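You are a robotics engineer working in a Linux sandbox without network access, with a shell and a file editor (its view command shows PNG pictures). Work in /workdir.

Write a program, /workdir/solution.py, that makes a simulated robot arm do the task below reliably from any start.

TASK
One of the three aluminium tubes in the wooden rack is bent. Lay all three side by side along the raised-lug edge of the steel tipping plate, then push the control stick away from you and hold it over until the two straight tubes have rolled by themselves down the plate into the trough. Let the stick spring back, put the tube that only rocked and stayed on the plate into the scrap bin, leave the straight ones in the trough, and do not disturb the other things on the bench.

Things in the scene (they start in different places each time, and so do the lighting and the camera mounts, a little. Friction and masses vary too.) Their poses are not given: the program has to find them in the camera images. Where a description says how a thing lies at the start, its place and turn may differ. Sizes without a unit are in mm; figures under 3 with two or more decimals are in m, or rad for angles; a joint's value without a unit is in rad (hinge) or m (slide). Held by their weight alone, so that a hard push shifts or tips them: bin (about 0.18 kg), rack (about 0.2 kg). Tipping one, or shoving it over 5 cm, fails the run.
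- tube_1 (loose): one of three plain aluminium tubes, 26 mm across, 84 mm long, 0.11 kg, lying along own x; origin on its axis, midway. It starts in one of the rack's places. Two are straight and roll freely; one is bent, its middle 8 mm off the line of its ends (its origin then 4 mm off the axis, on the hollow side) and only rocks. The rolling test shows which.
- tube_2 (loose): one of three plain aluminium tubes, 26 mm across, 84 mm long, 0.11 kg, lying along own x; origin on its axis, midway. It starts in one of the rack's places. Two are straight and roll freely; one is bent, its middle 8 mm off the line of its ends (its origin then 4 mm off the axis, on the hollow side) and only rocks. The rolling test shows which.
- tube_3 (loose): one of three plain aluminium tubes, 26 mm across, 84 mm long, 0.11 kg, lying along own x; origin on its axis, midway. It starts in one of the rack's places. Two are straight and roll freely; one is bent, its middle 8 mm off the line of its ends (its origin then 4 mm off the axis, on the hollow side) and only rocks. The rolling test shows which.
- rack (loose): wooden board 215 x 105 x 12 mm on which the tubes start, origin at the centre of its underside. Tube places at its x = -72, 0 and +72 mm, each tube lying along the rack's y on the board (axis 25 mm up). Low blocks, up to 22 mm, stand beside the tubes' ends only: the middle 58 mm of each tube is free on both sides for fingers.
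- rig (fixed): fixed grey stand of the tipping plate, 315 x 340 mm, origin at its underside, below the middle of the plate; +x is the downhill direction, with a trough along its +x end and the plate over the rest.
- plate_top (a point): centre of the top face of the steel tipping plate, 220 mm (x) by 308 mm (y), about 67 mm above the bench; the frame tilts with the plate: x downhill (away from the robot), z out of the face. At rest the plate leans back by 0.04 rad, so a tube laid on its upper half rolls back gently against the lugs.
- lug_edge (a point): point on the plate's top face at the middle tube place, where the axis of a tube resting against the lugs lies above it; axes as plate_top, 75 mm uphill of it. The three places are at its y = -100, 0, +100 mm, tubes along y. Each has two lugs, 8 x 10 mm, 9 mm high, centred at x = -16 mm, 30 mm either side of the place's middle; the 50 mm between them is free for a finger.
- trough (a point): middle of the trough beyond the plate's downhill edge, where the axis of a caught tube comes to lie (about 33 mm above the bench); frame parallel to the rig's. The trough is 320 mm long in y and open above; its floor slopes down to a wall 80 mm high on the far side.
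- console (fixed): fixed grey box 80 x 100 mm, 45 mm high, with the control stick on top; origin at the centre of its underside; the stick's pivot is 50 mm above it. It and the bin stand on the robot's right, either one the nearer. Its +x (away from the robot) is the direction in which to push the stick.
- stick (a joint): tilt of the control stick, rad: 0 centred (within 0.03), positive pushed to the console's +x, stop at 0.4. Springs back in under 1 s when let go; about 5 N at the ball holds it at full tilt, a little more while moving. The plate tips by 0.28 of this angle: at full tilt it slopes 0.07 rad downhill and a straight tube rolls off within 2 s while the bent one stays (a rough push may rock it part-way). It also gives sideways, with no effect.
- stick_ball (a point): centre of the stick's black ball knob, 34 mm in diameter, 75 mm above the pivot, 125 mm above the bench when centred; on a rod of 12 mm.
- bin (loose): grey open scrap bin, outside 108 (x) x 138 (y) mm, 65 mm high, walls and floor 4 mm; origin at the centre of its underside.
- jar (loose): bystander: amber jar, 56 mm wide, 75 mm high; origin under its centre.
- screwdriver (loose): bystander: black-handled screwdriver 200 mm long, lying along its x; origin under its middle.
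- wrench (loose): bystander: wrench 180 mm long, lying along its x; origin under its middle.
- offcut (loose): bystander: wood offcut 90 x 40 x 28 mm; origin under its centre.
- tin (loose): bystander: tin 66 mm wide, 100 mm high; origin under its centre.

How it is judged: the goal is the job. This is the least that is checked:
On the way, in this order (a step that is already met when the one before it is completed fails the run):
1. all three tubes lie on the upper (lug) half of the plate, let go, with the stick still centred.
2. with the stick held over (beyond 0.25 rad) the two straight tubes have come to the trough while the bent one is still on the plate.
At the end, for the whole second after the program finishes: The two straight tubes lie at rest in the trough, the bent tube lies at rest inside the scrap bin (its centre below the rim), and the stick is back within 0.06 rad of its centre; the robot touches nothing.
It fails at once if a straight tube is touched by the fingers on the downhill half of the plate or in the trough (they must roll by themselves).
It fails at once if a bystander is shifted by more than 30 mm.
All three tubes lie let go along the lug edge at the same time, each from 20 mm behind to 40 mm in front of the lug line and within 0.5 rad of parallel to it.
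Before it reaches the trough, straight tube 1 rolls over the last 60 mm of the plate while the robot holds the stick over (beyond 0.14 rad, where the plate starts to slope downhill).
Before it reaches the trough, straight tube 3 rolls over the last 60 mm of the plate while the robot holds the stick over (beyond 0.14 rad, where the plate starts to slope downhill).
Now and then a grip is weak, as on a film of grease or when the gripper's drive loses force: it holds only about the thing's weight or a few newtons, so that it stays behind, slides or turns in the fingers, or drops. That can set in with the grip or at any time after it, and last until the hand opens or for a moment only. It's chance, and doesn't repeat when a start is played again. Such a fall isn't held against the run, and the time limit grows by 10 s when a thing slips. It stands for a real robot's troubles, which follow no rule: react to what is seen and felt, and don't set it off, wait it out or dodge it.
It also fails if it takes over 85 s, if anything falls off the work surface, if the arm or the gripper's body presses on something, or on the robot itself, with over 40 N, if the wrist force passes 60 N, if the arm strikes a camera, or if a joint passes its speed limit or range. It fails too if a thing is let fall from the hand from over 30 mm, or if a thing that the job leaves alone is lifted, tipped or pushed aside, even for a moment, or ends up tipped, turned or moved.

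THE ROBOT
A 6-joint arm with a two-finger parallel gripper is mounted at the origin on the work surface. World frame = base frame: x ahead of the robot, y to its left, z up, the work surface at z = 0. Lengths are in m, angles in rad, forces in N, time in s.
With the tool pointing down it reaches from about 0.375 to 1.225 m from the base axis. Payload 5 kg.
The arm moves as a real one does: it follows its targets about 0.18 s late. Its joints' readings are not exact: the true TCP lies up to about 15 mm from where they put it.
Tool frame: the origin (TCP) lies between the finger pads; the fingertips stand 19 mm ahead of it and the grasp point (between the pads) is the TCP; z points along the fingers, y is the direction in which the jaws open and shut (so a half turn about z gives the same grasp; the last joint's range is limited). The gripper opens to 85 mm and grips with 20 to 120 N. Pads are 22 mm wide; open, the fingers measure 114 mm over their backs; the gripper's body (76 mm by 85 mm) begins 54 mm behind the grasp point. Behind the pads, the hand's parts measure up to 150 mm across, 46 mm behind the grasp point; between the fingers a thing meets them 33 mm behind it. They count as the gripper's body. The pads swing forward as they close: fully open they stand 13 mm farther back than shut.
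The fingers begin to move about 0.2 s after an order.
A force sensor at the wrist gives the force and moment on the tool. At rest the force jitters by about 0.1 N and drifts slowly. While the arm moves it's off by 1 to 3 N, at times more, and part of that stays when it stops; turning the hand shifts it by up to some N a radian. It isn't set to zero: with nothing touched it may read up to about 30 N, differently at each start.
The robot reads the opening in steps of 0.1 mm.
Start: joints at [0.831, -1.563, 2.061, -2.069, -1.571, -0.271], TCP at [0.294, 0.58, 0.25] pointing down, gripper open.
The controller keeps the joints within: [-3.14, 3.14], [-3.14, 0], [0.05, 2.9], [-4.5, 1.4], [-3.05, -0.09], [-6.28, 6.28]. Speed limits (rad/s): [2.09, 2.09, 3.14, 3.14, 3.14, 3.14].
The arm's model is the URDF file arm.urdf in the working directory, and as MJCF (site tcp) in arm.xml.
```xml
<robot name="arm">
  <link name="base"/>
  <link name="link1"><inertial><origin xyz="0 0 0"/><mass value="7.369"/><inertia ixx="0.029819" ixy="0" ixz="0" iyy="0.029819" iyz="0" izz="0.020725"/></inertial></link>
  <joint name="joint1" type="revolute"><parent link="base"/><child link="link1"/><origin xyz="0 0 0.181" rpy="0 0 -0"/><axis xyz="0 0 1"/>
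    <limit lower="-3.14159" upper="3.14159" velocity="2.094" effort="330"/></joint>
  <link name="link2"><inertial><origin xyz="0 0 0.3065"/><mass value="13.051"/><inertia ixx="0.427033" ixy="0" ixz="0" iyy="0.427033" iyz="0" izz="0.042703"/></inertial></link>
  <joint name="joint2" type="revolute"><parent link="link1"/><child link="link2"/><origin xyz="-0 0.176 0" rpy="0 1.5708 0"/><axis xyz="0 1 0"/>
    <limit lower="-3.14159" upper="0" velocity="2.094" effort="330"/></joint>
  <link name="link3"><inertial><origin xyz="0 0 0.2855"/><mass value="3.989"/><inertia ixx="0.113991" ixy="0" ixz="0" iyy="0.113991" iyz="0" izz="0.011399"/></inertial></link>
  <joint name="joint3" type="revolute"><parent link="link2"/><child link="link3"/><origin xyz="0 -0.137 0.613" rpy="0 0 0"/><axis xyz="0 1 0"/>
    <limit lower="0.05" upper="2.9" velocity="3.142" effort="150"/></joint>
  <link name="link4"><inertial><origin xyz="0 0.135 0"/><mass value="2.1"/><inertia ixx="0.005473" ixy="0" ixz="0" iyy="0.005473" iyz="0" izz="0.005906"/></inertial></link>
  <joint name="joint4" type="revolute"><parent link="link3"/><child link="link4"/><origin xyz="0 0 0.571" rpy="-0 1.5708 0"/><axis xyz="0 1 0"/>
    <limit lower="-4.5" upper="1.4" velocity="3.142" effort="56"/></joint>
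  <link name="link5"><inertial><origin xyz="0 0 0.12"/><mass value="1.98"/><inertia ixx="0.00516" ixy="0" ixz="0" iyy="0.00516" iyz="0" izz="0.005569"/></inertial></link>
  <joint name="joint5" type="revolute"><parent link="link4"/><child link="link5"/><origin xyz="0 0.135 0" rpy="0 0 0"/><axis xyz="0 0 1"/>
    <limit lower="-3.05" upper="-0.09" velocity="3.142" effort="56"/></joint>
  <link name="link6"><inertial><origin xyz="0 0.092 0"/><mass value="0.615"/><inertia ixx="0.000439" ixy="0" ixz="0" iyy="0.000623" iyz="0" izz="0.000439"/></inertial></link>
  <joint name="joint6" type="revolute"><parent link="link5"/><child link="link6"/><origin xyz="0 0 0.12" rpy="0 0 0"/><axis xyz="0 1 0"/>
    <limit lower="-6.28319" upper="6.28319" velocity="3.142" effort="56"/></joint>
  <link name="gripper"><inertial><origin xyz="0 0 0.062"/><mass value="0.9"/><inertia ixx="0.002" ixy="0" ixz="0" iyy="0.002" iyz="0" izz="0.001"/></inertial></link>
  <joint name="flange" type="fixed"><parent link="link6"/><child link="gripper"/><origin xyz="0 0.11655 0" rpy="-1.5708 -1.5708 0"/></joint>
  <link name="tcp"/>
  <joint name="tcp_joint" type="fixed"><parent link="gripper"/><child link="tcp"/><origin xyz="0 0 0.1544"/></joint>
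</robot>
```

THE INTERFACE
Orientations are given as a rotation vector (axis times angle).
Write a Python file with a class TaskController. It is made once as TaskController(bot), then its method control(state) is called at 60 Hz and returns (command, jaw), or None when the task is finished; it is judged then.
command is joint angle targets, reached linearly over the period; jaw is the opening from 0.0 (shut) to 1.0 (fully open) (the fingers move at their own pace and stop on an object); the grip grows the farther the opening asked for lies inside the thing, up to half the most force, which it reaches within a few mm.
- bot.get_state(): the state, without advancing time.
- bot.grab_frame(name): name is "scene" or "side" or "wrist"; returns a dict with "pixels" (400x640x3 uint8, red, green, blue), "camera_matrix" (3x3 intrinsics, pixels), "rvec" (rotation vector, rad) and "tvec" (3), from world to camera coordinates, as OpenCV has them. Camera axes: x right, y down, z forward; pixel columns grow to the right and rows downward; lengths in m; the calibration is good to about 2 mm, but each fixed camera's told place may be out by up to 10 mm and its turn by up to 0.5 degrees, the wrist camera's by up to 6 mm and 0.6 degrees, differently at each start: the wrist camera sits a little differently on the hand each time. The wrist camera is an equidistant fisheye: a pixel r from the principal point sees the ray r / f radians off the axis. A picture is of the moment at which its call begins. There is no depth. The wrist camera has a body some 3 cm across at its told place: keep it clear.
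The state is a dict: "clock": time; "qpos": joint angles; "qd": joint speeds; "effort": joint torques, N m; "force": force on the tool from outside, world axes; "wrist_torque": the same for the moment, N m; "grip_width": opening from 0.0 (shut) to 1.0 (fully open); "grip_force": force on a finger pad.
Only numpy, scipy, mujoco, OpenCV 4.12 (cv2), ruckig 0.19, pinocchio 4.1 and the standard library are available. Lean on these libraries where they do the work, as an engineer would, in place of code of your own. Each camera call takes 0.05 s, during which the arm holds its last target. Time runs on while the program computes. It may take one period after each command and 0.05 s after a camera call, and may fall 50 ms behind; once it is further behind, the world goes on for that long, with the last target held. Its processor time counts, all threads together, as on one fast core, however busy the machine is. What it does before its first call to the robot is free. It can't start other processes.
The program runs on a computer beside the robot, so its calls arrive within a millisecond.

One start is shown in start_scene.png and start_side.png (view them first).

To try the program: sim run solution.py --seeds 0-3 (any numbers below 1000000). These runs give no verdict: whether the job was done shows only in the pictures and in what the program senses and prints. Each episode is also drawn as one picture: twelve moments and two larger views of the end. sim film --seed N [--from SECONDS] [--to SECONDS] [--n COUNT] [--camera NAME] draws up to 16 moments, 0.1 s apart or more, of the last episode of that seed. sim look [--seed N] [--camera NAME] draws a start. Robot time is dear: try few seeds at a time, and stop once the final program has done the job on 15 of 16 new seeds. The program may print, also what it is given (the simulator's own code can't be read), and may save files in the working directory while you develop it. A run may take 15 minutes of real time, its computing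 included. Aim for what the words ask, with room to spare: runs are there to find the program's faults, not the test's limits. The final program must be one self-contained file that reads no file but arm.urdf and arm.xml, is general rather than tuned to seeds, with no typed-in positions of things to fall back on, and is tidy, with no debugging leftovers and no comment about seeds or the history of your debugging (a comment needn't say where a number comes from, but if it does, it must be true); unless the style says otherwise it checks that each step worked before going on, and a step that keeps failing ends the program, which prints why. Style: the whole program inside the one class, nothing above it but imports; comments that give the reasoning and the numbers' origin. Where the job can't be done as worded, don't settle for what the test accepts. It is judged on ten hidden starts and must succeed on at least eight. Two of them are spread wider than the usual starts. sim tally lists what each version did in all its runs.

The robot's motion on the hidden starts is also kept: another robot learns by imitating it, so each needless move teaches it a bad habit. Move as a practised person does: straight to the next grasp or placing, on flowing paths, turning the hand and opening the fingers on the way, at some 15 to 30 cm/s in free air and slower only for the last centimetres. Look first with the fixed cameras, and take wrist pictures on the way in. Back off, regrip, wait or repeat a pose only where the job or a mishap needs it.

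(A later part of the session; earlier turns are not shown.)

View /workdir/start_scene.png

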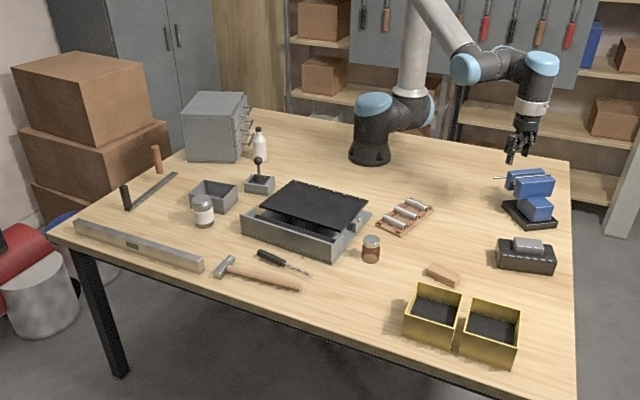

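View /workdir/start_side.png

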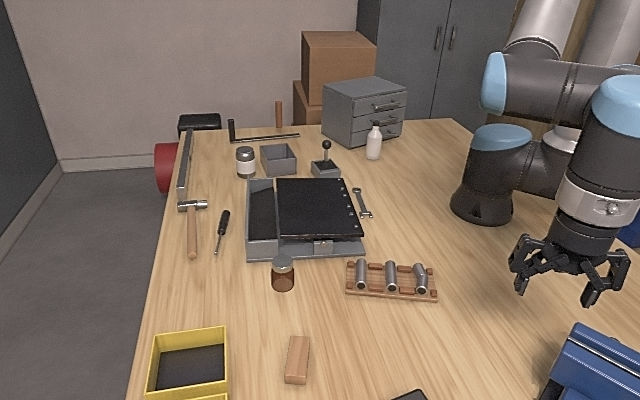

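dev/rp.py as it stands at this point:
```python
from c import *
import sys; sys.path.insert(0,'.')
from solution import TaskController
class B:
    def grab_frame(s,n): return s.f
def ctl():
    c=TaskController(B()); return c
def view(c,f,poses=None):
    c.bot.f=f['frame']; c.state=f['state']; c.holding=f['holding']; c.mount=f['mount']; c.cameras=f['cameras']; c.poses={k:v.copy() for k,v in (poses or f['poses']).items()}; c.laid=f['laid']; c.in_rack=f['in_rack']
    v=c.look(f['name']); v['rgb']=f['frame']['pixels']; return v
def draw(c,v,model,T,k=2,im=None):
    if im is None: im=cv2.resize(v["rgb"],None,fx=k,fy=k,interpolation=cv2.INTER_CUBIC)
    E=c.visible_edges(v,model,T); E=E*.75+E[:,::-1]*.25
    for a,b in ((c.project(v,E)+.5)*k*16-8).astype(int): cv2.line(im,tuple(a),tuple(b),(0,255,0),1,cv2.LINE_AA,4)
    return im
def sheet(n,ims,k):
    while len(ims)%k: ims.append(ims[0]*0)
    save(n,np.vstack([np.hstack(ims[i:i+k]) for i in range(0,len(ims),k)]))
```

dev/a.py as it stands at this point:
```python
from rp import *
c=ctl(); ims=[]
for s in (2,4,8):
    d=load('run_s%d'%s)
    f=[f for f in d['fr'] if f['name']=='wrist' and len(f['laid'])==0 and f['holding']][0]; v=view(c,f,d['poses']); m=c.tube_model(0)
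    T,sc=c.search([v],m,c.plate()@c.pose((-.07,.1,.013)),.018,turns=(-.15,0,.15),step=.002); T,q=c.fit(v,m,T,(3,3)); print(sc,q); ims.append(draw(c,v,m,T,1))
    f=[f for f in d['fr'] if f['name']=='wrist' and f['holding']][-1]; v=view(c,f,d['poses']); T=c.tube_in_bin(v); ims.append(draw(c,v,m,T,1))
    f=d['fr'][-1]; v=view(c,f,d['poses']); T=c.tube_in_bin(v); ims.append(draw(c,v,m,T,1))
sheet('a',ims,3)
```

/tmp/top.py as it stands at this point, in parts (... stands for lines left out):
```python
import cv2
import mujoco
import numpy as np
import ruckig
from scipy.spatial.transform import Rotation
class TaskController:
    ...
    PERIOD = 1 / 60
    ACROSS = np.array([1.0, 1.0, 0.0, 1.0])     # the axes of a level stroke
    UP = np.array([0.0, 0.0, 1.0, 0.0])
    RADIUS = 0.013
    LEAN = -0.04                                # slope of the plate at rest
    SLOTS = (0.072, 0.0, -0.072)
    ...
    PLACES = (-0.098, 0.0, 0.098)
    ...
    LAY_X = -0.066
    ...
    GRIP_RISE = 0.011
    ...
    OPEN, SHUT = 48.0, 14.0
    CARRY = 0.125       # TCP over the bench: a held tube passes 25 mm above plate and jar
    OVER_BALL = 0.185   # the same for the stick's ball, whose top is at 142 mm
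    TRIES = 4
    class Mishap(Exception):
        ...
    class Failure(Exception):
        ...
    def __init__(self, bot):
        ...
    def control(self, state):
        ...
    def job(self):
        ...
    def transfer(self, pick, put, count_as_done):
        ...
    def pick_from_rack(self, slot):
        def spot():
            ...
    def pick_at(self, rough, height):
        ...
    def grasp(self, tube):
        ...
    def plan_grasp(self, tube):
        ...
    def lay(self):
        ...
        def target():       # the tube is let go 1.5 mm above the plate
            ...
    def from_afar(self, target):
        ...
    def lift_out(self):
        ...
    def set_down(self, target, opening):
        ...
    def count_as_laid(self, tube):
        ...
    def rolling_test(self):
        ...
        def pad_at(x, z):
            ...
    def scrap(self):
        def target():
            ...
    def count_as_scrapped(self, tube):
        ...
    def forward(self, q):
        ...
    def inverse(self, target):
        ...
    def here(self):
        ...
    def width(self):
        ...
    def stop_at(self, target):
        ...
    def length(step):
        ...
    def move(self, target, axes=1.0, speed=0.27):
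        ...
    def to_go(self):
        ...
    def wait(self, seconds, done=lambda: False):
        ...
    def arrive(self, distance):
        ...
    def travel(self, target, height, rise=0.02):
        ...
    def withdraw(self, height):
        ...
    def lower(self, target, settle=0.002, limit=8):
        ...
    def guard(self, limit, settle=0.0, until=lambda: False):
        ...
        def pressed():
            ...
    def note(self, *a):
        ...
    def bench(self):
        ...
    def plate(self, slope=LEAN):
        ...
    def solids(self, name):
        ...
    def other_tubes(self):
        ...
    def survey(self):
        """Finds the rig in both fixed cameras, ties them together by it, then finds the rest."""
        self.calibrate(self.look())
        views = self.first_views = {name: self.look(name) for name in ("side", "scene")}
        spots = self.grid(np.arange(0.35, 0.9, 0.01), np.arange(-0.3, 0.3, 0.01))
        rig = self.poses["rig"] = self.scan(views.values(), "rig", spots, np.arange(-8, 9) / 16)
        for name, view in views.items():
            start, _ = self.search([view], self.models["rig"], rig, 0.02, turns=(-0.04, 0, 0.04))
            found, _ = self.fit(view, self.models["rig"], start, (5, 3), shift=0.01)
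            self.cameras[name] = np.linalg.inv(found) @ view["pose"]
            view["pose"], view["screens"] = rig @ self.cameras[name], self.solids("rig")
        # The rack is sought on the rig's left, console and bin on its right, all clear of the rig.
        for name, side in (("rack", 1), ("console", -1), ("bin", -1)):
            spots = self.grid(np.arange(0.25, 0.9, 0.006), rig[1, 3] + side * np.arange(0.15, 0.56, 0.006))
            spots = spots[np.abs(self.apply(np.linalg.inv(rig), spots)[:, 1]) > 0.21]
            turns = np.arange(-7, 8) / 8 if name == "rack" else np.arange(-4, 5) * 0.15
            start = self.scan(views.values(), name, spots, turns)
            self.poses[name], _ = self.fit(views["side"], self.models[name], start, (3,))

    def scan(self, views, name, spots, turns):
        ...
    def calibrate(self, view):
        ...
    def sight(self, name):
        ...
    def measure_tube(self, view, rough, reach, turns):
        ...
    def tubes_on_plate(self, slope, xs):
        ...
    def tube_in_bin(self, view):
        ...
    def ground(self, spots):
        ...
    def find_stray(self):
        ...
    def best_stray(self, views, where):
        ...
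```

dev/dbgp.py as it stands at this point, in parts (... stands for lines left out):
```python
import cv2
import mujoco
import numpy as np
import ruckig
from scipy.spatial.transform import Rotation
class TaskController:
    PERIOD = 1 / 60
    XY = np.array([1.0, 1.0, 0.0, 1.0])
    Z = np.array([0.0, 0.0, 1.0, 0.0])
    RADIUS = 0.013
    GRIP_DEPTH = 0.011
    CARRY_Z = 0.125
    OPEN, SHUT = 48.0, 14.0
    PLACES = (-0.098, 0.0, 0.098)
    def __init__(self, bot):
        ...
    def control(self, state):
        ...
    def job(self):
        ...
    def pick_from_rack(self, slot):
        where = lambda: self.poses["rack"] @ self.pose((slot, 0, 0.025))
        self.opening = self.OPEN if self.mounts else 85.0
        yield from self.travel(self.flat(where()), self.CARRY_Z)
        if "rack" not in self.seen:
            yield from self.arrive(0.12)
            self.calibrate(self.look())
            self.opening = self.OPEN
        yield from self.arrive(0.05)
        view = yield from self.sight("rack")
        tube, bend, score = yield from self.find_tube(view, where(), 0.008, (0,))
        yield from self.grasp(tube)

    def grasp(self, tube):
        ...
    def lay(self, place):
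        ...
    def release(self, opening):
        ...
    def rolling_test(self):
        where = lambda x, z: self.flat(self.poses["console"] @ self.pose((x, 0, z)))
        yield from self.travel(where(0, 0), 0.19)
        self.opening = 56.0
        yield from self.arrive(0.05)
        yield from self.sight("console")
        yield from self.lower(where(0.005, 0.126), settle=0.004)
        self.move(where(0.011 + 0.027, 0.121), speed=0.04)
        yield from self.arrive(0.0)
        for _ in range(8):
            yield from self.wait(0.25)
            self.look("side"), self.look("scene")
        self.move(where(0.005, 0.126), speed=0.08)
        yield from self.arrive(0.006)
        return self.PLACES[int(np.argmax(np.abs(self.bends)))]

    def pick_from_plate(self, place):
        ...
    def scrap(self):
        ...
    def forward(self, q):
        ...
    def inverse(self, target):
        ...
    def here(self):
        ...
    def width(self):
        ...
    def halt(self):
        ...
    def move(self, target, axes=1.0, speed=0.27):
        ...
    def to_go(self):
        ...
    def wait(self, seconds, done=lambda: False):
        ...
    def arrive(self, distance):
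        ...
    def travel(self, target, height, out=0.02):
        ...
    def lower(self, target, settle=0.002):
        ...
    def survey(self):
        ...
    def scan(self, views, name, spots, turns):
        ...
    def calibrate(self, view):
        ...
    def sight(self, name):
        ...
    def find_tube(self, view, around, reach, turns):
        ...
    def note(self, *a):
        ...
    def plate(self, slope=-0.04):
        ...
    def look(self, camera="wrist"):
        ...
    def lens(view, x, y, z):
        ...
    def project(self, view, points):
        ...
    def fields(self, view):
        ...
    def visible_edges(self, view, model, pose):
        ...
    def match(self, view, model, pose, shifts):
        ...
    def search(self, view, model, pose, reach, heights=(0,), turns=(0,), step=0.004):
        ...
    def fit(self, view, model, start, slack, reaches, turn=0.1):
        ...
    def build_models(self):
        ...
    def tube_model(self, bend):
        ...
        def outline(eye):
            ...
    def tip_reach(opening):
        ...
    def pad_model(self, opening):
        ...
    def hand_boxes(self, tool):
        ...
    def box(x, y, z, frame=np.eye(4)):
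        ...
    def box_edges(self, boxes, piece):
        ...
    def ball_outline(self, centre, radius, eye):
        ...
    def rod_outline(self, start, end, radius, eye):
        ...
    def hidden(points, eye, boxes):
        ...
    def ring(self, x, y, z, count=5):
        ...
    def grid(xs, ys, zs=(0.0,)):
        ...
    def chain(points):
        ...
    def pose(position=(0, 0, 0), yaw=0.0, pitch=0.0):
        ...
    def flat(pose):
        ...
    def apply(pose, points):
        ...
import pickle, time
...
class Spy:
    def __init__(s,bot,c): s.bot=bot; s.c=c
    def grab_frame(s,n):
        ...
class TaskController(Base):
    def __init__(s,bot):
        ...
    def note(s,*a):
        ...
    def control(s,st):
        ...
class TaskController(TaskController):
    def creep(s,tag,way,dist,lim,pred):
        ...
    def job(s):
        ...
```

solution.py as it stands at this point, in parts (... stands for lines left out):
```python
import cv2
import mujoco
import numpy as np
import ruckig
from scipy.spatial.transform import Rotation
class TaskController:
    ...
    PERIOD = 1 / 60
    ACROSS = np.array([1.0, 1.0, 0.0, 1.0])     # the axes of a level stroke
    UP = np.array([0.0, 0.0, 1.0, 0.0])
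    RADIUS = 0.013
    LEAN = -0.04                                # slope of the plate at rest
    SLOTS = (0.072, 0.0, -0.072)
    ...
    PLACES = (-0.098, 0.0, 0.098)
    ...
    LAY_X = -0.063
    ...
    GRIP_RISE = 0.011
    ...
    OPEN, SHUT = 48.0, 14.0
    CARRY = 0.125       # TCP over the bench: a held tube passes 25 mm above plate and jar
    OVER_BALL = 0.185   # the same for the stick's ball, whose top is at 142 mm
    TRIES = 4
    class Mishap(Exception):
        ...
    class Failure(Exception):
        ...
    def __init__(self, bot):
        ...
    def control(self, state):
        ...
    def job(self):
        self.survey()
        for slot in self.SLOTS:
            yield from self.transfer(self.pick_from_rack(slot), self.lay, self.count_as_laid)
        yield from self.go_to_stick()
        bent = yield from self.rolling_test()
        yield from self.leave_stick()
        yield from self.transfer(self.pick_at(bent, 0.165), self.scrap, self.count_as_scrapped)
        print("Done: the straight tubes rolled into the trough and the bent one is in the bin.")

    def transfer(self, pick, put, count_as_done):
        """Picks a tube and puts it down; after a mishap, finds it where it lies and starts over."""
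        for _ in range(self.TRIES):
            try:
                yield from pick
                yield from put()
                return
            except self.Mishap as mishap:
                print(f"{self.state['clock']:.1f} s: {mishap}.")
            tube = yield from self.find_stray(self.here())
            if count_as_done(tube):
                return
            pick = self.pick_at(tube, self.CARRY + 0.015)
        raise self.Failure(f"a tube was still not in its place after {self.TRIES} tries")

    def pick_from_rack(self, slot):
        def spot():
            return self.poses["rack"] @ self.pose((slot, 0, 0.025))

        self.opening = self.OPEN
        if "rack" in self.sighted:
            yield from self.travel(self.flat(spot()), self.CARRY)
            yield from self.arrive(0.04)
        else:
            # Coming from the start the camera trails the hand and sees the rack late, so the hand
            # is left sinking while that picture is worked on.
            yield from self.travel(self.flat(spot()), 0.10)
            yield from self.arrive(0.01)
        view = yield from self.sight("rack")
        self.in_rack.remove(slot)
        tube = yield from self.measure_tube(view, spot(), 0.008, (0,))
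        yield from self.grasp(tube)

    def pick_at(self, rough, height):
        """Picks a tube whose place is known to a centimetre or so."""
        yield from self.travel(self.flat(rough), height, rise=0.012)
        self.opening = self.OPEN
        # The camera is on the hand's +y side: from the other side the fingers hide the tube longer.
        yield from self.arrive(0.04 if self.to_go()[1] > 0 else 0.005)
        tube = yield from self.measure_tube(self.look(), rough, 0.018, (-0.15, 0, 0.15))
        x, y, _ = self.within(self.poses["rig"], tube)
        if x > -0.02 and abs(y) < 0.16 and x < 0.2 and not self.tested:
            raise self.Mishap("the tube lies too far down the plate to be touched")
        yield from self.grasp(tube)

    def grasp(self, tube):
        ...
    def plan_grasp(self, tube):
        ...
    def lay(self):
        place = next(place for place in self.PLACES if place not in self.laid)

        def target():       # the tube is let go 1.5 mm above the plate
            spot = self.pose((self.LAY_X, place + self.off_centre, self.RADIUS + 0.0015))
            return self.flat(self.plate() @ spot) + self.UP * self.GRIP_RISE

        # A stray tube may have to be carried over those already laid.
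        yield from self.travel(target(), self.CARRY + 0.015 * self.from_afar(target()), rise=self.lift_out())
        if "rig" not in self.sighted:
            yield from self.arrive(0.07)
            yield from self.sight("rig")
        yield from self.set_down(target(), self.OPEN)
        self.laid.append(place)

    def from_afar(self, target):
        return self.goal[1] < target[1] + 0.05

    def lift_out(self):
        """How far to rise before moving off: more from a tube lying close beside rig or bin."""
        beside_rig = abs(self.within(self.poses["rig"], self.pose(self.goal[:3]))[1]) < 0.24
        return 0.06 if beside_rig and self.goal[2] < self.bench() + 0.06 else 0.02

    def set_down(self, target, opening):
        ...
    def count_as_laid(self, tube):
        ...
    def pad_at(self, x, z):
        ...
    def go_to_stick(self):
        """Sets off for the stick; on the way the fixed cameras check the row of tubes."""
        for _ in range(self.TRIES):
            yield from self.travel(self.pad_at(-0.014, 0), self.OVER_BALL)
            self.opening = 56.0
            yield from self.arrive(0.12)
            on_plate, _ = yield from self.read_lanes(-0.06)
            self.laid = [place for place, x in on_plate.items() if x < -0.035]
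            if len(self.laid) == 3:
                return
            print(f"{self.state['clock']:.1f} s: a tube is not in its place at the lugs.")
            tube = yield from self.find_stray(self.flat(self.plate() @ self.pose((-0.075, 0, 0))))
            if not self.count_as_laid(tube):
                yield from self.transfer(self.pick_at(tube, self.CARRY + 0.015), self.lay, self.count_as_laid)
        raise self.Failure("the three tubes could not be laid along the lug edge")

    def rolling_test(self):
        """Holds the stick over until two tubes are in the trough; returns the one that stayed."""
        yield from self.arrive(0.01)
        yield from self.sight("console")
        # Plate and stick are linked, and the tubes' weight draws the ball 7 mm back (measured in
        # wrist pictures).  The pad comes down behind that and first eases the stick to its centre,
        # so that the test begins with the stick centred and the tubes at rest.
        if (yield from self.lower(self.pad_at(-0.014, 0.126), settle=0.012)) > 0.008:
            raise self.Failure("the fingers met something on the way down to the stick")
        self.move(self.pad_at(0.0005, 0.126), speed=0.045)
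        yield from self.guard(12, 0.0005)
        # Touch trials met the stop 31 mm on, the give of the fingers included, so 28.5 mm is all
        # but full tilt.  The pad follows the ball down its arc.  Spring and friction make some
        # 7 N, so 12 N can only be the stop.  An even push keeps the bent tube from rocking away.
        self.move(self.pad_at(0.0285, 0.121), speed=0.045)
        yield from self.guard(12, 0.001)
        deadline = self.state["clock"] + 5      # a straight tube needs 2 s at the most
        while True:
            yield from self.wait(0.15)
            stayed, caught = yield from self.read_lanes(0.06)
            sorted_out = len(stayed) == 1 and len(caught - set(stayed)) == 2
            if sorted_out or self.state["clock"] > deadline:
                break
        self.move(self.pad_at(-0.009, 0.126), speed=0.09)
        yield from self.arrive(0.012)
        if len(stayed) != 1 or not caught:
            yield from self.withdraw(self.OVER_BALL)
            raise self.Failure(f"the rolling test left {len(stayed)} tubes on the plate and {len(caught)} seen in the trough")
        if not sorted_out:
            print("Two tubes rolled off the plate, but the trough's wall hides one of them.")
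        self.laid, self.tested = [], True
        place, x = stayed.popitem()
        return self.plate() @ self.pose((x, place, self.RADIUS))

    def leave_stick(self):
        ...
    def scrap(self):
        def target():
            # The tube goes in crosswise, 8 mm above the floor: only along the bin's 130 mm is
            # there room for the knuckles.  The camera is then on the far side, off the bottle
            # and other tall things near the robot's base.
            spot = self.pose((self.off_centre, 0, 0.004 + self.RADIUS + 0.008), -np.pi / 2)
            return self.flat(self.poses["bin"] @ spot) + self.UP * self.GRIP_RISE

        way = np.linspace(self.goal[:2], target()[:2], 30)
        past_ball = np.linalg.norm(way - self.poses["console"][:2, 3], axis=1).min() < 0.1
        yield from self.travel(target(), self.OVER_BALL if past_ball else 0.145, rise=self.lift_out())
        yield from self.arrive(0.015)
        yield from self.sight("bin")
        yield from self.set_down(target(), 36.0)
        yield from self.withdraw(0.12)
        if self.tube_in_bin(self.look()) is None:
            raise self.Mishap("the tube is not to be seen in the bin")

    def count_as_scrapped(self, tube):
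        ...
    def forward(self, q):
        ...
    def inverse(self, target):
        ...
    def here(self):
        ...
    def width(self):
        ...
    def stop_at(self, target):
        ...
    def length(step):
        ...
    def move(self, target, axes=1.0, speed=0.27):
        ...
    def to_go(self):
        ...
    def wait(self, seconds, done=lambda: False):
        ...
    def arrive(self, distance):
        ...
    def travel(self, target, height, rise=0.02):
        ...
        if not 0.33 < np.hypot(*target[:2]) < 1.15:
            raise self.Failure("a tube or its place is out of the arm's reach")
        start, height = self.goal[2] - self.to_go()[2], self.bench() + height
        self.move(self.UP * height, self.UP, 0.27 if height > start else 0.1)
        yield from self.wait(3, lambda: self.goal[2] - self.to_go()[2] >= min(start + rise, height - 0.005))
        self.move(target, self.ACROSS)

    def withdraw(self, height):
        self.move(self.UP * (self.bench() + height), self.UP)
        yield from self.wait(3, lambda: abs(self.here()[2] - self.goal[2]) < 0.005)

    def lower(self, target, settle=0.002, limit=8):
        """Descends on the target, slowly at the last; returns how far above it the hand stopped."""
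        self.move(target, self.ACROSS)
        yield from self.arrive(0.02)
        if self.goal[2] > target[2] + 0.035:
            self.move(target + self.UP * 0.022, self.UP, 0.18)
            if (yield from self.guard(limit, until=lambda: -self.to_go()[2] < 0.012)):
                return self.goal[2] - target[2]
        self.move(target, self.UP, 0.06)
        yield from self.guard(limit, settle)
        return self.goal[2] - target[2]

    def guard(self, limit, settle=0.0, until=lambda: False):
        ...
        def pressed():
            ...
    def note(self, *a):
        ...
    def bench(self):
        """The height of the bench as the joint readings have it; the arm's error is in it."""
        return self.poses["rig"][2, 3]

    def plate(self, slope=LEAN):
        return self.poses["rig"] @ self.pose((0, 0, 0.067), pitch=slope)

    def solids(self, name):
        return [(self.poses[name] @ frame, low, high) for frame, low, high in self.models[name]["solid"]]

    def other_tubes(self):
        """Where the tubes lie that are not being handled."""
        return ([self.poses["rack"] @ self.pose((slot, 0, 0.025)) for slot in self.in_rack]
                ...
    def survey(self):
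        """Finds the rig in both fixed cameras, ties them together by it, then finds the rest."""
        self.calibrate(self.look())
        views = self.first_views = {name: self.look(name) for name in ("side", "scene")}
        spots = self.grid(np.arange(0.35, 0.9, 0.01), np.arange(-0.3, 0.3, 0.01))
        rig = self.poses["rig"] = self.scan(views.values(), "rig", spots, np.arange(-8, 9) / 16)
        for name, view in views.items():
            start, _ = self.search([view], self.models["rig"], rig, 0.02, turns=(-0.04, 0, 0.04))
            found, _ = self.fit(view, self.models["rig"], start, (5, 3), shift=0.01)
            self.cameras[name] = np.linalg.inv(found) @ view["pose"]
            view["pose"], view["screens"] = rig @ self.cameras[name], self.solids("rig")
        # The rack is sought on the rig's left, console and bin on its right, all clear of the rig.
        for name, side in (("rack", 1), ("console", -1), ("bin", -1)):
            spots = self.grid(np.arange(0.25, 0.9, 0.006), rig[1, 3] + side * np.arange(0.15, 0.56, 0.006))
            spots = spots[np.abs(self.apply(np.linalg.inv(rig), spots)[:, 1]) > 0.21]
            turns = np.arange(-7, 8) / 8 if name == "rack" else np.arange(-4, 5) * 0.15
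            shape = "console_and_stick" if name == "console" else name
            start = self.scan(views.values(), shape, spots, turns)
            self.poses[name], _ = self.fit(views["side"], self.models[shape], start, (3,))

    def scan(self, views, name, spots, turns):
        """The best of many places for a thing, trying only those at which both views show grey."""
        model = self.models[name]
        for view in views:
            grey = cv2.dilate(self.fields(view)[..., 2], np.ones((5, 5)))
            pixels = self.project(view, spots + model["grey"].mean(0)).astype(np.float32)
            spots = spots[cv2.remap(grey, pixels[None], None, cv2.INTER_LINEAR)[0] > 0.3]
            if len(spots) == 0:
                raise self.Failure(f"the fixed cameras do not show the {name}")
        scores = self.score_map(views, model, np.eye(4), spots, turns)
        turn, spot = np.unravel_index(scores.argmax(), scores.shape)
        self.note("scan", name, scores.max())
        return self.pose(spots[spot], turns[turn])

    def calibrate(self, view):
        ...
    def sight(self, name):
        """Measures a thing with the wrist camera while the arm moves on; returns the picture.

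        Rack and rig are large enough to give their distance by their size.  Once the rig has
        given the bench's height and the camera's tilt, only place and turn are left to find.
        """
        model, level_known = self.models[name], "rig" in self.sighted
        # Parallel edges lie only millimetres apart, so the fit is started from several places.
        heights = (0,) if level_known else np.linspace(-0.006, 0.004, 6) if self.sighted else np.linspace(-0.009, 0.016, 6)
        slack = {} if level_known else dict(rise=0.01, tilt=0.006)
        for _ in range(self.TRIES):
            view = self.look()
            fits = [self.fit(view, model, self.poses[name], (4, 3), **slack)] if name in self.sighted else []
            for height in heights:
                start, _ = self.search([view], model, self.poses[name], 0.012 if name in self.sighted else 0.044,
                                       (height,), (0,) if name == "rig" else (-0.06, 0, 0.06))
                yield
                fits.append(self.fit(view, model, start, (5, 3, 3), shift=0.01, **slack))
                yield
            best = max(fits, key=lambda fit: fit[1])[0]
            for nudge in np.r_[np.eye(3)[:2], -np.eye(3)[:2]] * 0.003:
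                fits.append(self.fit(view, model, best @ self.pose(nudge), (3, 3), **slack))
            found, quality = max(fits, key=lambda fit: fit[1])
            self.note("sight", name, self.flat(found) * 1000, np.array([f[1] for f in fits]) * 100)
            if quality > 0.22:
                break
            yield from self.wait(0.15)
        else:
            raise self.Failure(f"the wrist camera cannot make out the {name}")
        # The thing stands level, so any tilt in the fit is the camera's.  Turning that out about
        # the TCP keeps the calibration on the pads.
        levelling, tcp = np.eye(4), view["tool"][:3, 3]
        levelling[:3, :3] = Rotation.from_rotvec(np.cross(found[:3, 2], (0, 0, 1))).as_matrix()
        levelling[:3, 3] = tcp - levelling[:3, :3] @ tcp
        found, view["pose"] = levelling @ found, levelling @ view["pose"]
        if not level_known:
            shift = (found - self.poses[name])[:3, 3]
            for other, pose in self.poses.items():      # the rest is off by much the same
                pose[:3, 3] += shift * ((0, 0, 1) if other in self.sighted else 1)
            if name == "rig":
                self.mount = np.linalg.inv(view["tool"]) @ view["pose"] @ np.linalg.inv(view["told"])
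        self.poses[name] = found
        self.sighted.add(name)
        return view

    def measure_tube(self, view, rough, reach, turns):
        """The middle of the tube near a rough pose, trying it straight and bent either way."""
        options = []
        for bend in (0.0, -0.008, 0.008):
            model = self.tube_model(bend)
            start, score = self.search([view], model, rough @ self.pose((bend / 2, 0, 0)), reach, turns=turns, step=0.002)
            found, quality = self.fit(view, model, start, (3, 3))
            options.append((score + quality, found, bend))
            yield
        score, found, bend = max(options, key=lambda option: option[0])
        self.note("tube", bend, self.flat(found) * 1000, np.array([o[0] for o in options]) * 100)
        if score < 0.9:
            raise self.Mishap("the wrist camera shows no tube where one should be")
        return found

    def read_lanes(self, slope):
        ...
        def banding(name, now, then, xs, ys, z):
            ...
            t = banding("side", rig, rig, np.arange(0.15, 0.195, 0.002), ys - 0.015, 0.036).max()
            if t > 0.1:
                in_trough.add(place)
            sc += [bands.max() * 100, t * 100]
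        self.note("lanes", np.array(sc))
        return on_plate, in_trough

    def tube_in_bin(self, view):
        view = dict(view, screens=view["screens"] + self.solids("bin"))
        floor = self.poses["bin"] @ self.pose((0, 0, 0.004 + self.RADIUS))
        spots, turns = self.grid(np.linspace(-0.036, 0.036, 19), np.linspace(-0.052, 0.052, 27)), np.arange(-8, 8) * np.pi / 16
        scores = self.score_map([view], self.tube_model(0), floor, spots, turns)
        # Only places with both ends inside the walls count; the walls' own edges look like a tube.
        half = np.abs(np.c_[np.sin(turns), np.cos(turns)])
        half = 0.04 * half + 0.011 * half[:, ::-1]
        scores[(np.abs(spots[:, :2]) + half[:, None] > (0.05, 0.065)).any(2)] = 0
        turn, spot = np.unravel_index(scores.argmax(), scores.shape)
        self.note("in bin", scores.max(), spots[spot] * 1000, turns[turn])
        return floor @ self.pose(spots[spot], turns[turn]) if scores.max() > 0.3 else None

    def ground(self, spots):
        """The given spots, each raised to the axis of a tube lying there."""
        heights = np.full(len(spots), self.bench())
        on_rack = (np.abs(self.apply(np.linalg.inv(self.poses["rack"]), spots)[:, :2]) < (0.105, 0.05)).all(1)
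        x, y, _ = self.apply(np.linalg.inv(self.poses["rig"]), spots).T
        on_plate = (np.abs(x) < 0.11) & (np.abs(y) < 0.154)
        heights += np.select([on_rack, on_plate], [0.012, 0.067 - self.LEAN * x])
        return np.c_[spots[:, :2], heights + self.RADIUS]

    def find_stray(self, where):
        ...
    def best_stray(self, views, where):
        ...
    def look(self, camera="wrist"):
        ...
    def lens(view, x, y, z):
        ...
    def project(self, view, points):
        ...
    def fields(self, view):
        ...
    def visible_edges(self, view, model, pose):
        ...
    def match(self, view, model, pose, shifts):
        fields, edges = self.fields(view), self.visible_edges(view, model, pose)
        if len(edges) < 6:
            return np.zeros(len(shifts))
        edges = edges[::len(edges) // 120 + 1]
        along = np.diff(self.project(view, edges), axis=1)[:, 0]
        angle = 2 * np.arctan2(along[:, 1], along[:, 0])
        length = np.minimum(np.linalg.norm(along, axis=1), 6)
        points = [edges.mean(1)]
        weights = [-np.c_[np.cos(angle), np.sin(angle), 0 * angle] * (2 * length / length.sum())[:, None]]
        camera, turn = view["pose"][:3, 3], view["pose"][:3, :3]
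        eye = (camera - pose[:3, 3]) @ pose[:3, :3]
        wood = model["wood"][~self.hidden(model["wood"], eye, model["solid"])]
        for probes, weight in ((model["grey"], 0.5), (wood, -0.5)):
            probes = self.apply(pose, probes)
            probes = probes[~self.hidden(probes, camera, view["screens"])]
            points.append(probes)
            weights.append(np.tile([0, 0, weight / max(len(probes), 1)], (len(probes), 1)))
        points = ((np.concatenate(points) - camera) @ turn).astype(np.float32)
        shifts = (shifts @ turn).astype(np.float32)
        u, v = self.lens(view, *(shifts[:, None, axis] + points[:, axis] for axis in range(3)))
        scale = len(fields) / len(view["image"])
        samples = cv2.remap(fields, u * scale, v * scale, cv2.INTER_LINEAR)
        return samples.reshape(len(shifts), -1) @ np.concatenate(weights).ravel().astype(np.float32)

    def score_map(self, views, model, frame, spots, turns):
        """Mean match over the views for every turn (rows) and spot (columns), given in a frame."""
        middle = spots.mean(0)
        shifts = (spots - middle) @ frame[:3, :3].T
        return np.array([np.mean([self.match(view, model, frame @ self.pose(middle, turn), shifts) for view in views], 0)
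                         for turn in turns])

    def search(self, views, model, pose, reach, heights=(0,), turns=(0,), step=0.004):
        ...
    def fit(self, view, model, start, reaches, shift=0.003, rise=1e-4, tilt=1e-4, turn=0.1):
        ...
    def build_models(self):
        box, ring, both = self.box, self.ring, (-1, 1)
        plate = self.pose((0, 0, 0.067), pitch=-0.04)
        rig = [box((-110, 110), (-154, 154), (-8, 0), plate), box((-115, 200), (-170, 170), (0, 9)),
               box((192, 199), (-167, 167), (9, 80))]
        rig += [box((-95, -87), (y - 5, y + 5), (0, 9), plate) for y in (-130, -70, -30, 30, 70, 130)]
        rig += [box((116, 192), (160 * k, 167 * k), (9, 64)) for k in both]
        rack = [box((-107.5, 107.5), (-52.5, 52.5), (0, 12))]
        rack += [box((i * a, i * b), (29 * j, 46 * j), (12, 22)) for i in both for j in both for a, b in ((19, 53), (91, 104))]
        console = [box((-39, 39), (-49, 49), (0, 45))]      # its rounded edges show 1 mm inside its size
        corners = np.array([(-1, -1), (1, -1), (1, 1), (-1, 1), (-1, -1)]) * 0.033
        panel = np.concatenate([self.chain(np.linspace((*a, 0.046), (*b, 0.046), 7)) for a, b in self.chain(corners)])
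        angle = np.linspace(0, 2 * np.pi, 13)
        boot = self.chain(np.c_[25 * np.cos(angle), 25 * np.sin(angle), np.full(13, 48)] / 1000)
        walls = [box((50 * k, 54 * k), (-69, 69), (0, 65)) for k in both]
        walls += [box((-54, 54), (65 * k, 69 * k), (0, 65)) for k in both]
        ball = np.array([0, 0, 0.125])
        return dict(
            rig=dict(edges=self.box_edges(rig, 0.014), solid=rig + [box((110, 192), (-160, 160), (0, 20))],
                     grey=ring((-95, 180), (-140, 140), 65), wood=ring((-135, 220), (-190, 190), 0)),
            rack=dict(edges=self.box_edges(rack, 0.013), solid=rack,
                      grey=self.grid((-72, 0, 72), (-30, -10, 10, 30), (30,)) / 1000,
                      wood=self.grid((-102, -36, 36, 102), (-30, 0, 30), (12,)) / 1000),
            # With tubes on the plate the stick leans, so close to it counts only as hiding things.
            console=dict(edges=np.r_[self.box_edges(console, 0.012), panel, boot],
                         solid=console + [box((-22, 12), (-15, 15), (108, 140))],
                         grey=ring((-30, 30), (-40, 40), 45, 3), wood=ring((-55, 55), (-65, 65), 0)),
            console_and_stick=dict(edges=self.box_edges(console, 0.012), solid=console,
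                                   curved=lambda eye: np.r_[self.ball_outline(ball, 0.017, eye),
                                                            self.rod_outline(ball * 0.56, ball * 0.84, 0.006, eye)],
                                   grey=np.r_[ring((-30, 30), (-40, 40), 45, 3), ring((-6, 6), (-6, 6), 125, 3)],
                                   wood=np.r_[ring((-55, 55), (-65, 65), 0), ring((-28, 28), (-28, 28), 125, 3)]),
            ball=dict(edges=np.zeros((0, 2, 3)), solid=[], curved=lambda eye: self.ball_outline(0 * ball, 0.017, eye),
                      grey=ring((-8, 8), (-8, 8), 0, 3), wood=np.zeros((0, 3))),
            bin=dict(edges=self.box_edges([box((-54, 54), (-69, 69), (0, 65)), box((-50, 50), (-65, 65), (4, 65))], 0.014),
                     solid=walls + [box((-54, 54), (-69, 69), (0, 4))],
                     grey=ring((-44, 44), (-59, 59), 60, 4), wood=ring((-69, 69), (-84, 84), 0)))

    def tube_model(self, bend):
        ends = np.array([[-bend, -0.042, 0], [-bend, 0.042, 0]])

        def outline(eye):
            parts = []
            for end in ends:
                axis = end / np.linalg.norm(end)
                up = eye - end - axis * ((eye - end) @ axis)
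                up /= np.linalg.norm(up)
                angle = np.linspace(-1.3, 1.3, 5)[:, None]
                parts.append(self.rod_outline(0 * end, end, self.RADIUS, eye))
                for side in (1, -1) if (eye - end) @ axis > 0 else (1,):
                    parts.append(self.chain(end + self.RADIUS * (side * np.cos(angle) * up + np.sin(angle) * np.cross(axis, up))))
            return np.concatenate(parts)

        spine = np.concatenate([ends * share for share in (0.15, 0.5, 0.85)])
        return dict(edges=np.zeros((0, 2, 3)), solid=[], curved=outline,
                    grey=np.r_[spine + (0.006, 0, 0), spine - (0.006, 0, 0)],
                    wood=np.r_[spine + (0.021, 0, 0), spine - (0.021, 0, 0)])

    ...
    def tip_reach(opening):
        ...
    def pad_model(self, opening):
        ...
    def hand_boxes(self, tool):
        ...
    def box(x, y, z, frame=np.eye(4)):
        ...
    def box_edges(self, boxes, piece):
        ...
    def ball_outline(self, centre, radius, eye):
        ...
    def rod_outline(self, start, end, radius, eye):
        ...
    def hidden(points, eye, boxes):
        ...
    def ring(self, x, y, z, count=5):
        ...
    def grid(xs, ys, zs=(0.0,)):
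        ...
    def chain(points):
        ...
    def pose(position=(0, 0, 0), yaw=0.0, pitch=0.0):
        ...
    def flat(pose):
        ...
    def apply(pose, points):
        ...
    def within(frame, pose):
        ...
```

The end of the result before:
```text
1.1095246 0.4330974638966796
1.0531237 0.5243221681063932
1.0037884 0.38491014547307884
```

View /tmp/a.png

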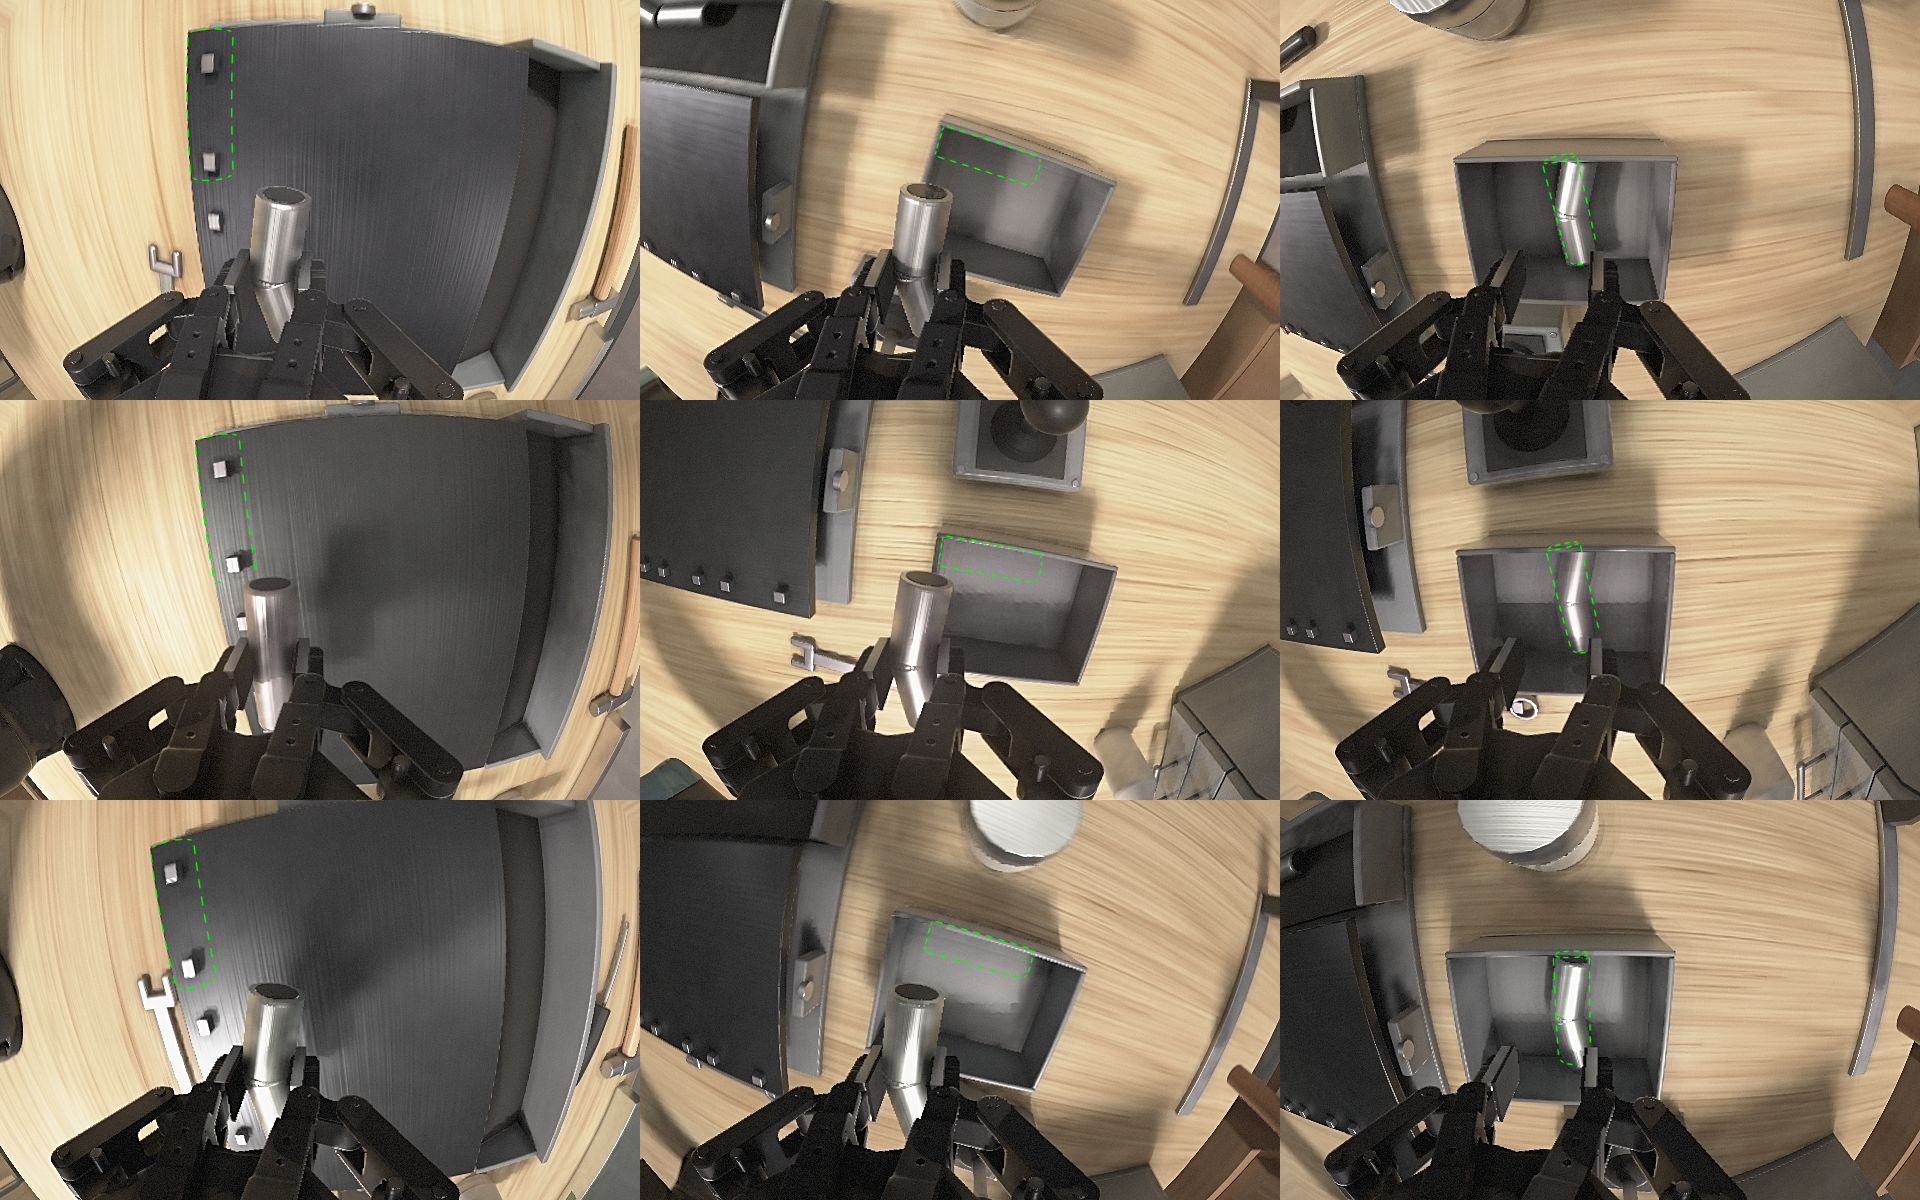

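```bash
cd /workdir; python - <<'E'
s=open('solution.py').read()
def rep(a,b,n=1):
    global s
    assert s.count(a)>=1,a
    s=s.replace(a,b)
def between(a,b,new):
    global s
    i=s.index(a); j=s.index(b,i); s=s[:i]+new+s[j:]
between('        points = ((np.concatenate(points) - camera)','    def score_map','''        points, weights = np.concatenate(points), np.concatenate(weights)
        if "midline" in model:
            # One side of a tube looks like any straight edge, so only the weaker side counts.
            left = ((points - pose[:3, 3]) @ pose[:3, 0] < model["midline"])[:, None]
            sides = [2 * weights * left, 2 * weights * ~left]
        else:
            sides = [weights]
        points, shifts = ((points - camera) @ turn).astype(np.float32), (shifts @ turn).astype(np.float32)
        u, v = self.lens(view, *(shifts[:, None, axis] + points[:, axis] for axis in range(3)))
        scale = len(fields) / len(view["image"])
        samples = cv2.remap(fields, u * scale, v * scale, cv2.INTER_LINEAR).reshape(len(shifts), -1)
        return np.min([samples @ side.ravel().astype(np.float32) for side in sides], axis=0)

''')
rep("solid=[], curved=outline,","solid=[], curved=outline, midline=-bend / 2,")
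# models
rep('''        rig = [box((-110, 110), (-154, 154), (-8, 0), plate), box((-115, 200), (-170, 170), (0, 9)),
               box((192, 199), (-167, 167), (9, 80))]
        rig += [box((-95, -87), (y - 5, y + 5), (0, 9), plate) for y in (-130, -70, -30, 30, 70, 130)]
        rig += [box((116, 192), (160 * k, 167 * k), (9, 64)) for k in both]
''','''        sheet = [box((-110, 110), (-154, 154), (-8, 0), plate)]
        lugs = [box((-95, -87), (y - 5, y + 5), (0, 9), plate) for y in (-130, -70, -30, 30, 70, 130)]
        stand = [box((-115, 200), (-170, 170), (0, 9)), box((192, 199), (-167, 167), (9, 80))]
        stand += [box((116, 192), (160 * k, 167 * k), (9, 64)) for k in both]
        rig = sheet + lugs + stand + [box((110, 192), (-160, 160), (0, 20))]
        lug_tops = self.box_edges(lugs, 0.014)
        lug_tops = lug_tops[self.apply(np.linalg.inv(plate), lug_tops)[..., 2].min(1) > 0.008]
        along_rear = np.linspace(-140, 140, 9)
''')
between('            rig=dict(','            rack=dict','''            rig_from_afar=dict(edges=self.box_edges(sheet + lugs + stand, 0.014), solid=rig,
                               grey=ring((-95, 180), (-140, 140), 65), wood=ring((-135, 220), (-190, 190), 0)),
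            # Close up the trough's many parallel edges mislead; the lugs matter most and count threefold.
            rig=dict(edges=np.concatenate([self.box_edges(sheet, 0.012)] + 3 * [lug_tops]), solid=rig,
                     grey=self.grid((-104, -98), along_rear, (63,)) / 1000,
                     wood=self.grid((-118, -124), along_rear, (63,)) / 1000),
''')
rep('console_and_stick=dict(edges=self.box_edges(console, 0.012), solid=console,','console_from_afar=dict(edges=self.box_edges(console, 0.012), solid=console,')
rep('''            shape = "console_and_stick" if name == "console" else name
            start = self.scan(views.values(), shape, spots, turns)
            self.poses[name], _ = self.fit(views["side"], self.models[shape], start, (3,))''','''            start = self.scan(views.values(), name, spots, turns)
            self.poses[name], _ = self.fit(views["side"], self.from_afar(name), start, (3,))''')
rep('self.search([view], self.models["rig"], rig, 0.02','self.search([view], self.from_afar("rig"), rig, 0.02')
rep('self.fit(view, self.models["rig"], start, (5, 3)','self.fit(view, self.from_afar("rig"), start, (5, 3)')
rep('''        model = self.models[name]
        for view in views:
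            grey''','''        model = self.from_afar(name)
        for view in views:
            grey''')
between('    def from_afar(self, target)','    def lift_out','')
rep('''    def solids(self, name):''','''    def from_afar(self, name):
        return self.models.get(name + "_from_afar", self.models[name])

    def solids(self, name):''')
between('        # A stray tube may have to be carried over','        if "rig" not in self.sighted:','''        # Only a stray tube, picked from beyond its place, has to be carried over those already laid.
        over_others = self.goal[1] < target()[1] + 0.05
        yield from self.travel(target(), self.CARRY + 0.02 * over_others, rise=self.lift_out())
''')
rep('''            yield from self.arrive(0.07)
            yield from self.sight("rig")''','''            yield from self.arrive(0.05)
            yield from self.sight("rig")''')
rep("np.linspace(-0.006, 0.004, 6) if self.sighted","(-0.005, 0, 0.005) if self.sighted")
between('''        self.opening = self.OPEN
        if "rack" in self.sighted:''','        view = yield from self.sight("rack")','''        self.opening = self.OPEN
        yield from self.travel(self.flat(spot()), self.CARRY)
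        if "rack" not in self.sighted:      # the fixed cameras may be 4 cm out: correct that early
            yield from self.arrive(0.07)
            yield from self.sight("rack")
        yield from self.approach(self.flat(spot()))
''')
between('    def pick_at(','        x, y, _ = self.within(self.poses["rig"], tube)','''    def pick_at(self, rough, height=0.14, reach=0.008):
        """Picks a tube that lies within the given reach of a rough pose."""
        yield from self.travel(self.flat(rough), height, rise=0.012)
        self.opening = self.OPEN
        yield from self.approach(self.flat(rough))
        tube = yield from self.measure_tube(self.look(), rough, reach, (-0.15, 0, 0.15))
''')
rep("self.pick_at(tube, self.CARRY + 0.015)","self.pick_at(tube)")
rep("self.pick_at(bent, 0.165)","self.pick_at(bent, 0.165, 0.018)")
rep('''        yield from self.arrive(0.015)
        yield from self.sight("bin")''','''        yield from self.approach(target(), 0.08)
        yield from self.sight("bin")''')
rep('''        yield from self.arrive(0.01)
        yield from self.sight("console")''','''        yield from self.approach(self.pad_at(-0.014, 0.126))
        yield from self.sight("console")''')
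rep('''    def withdraw(''','''    def approach(self, target, clearance=0.047):
        """Curves down towards a point over the target; returns when it is time for a picture.

        In dim light the wrist camera blurs at crossing speed, so that is near the crossing's end.
        The hand sinks on while the picture is worked on, its tips still above what is to be gripped.
        """
        self.move(target, self.ACROSS)
        yield from self.arrive(0.025)
        self.move(target + self.UP * clearance, self.UP, 0.15)
        yield from self.arrive(0.002)

    def withdraw(''')
between('        if self.goal[2] > target[2] + 0.035:','        self.move(target, self.UP, 0.06)','''        if self.goal[2] > target[2] + 0.04:
            self.move(target + self.UP * 0.022, self.UP, 0.18)
        if (yield from self.guard(limit, until=lambda: -self.to_go()[2] < 0.012)):
            return self.goal[2] - target[2]
''')
rep("options.append((score + quality, found, bend))","options.append((score + quality, found, bend, score))")
rep("score, found, bend = max(options","_, found, bend, score = max(options")
rep("np.array([o[0] for o in options]) * 100)","np.array([o[0] for o in options]) * 100, score)")
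rep("if score < 0.9:","if score < 0.35:")
between('    def tube_in_bin','    def ground','''    def tube_in_bin(self, view):
        floor = self.poses["bin"] @ self.pose((0, 0, 0.004 + self.RADIUS))
        spots = self.grid(np.linspace(-0.036, 0.036, 25), np.linspace(-0.051, 0.051, 35))
        turns = np.arange(16) * np.pi / 8       # all the way round, as the bend may point either way
        scores = self.score_map([view], self.tube_model(0.008), floor, spots, turns)
        # Only places with both ends inside the walls count.
        half = np.abs(np.c_[np.sin(turns), np.cos(turns)])
        half = 0.04 * half + 0.009 * half[:, ::-1]
        scores[(np.abs(spots[:, :2]) + half[:, None] > (0.05, 0.065)).any(2)] = 0
        turn, spot = np.unravel_index(scores.argmax(), scores.shape)
        self.note("in bin", scores.max(), spots[spot] * 1000, turns[turn])
        return floor @ self.pose(spots[spot], turns[turn]) if scores.max() > 0.3 else None

''')
open('solution.py','w').write(s)
E
cat > dev/a.py <<'E'
from rp import *
c=ctl()
def run(g):
    try:
        while True: next(g)
    except StopIteration as e: return e.value
    except Exception as e: return None
for s in range(18):
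    d=load('run_s%d'%s); L=[]; c.note=lambda *a:L.append(round(100*a[-1]))
    f=[f for f in d['fr'] if f['name']=='wrist' and len(f['in_rack'])==1][-1]; v=view(c,f,d['poses'])
    for x in(.072,0,-.072): run(c.measure_tube(v,c.poses['rack']@c.pose((x,0,.025)),.008,(0,)))
    L.append('plate')
    f=[f for f in d['fr'] if f['name']=='wrist' and len(f['laid'])==0 and f['holding']][0]; v=view(c,f,d['poses'])
    for x,y in((-.06,.05),(0,0),(-.07,.1)): run(c.measure_tube(v,c.plate()@c.pose((x,y,.013)),.018,(-.15,0,.15)))
    n=[n for n in d['notes'] if ' tube ' in n][-1]; t=float(n.split()[0]); x=np.array(n.split('[')[1].split(']')[0].split(),float)/1000
    f=[f for f in d['fr'] if f['name']=='wrist' and f['state']['clock']<t][-1]; v=view(c,f,d['poses']); T=run(c.measure_tube(v,c.pose(x[:3]+.004*np.array([1,1,0]),x[3]),.018,(-.15,0,.15))); L.append(((c.flat(T)-x)*1000).round().tolist() if T is not None else None)
    L.append('bin'); c.note=lambda *a:L.append(round(float(a[1]),2))
    for f in ([f for f in d['fr'] if f['name']=='wrist' and f['holding']][-1],d['fr'][-1]): c.tube_in_bin(view(c,f,d['poses']))
    print(s,L)
E
OMP_NUM_THREADS=1 python dev/a.py
```

```text
0 [29, 23, 137, 'plate', 29, 6, 27, 111, [-0.0, 0.0, 0.0, 0.0], 'bin', 0.42, 0.87]
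1 [19, 22, 117, 'plate', 29, 2, 30, 77, [-0.0, -0.0, 0.0, 0.0], 'bin', 0.28, 0.54]
2 [26, 23, 118, 'plate', 21, 2, 39, 110, [-0.0, 0.0, 0.0, -0.0], 'bin', 0.42, 0.91]
3 [30, 19, 135, 'plate', 8, -4, 35, 112, [-0.0, 0.0, 0.0, 0.0], 'bin', 0.44, 0.83]
4 [18, 20, 130, 'plate', -1, -2, 40, 91, [-0.0, 0.0, -0.0, 0.0], 'bin', 0.34, 0.52]
5 [21, 24, 125, 'plate', 34, -10, 39, 108, [0.0, 0.0, 0.0, -0.0], 'bin', 0.46, 0.99]
6 [22, 15, 143, 'plate', 35, 3, 46, 121, [0.0, 0.0, 0.0, 0.0], 'bin', 0.46, 0.68]
7 [8, 11, 151, 'plate', 18, -8, 32, 119, [-0.0, -0.0, 0.0, -0.0], 'bin', 0.35, 0.73]
8 [26, 15, 136, 'plate', 24, 5, 42, 108, [-0.0, 0.0, 0.0, 0.0], 'bin', 0.53, 0.58]
9 [27, 19, 74, 'plate', 27, -12, 24, 101, [-0.0, 0.0, 0.0, 0.0], 'bin', 0.35, 0.64]
10 [21, 16, 152, 'plate', 20, 18, 44, 103, [0.0, -0.0, -0.0, -0.0], 'bin', 0.33, 0.63]
11 [19, 25, 119, 'plate', 23, 3, 37, 87, [-0.0, 0.0, -0.0, 0.0], 'bin', 0.55, 0.74]
12 [20, 12, 142, 'plate', 31, 15, 26, 114, [-0.0, -0.0, 0.0, -0.0], 'bin', 0.56, 0.82]
13 [14, 9, 139, 'plate', 25, 0, 36, 96, [-0.0, -0.0, -0.0, 1.0], 'bin', 0.39, 0.86]
14 [21, 19, 119, 'plate', 24, 2, 30, 97, [0.0, 0.0, 0.0, 0.0], 'bin', 0.42, 0.51]
15 [24, 23, 101, 'plate', 7, 9, 25, 88, [-0.0, 0.0, 0.0, -0.0], 'bin', 0.5, 0.55]
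16 [18, 6, 101, 'plate', 13, 18, 31, 88, [-0.0, -0.0, 0.0, -1.0], 'bin', 0.55, 0.72]
17 [27, 11, 141, 'plate', 17, 10, 34, 99, [-0.0, 0.0, 0.0, -0.0], 'bin', 0.39, 0.95]
```

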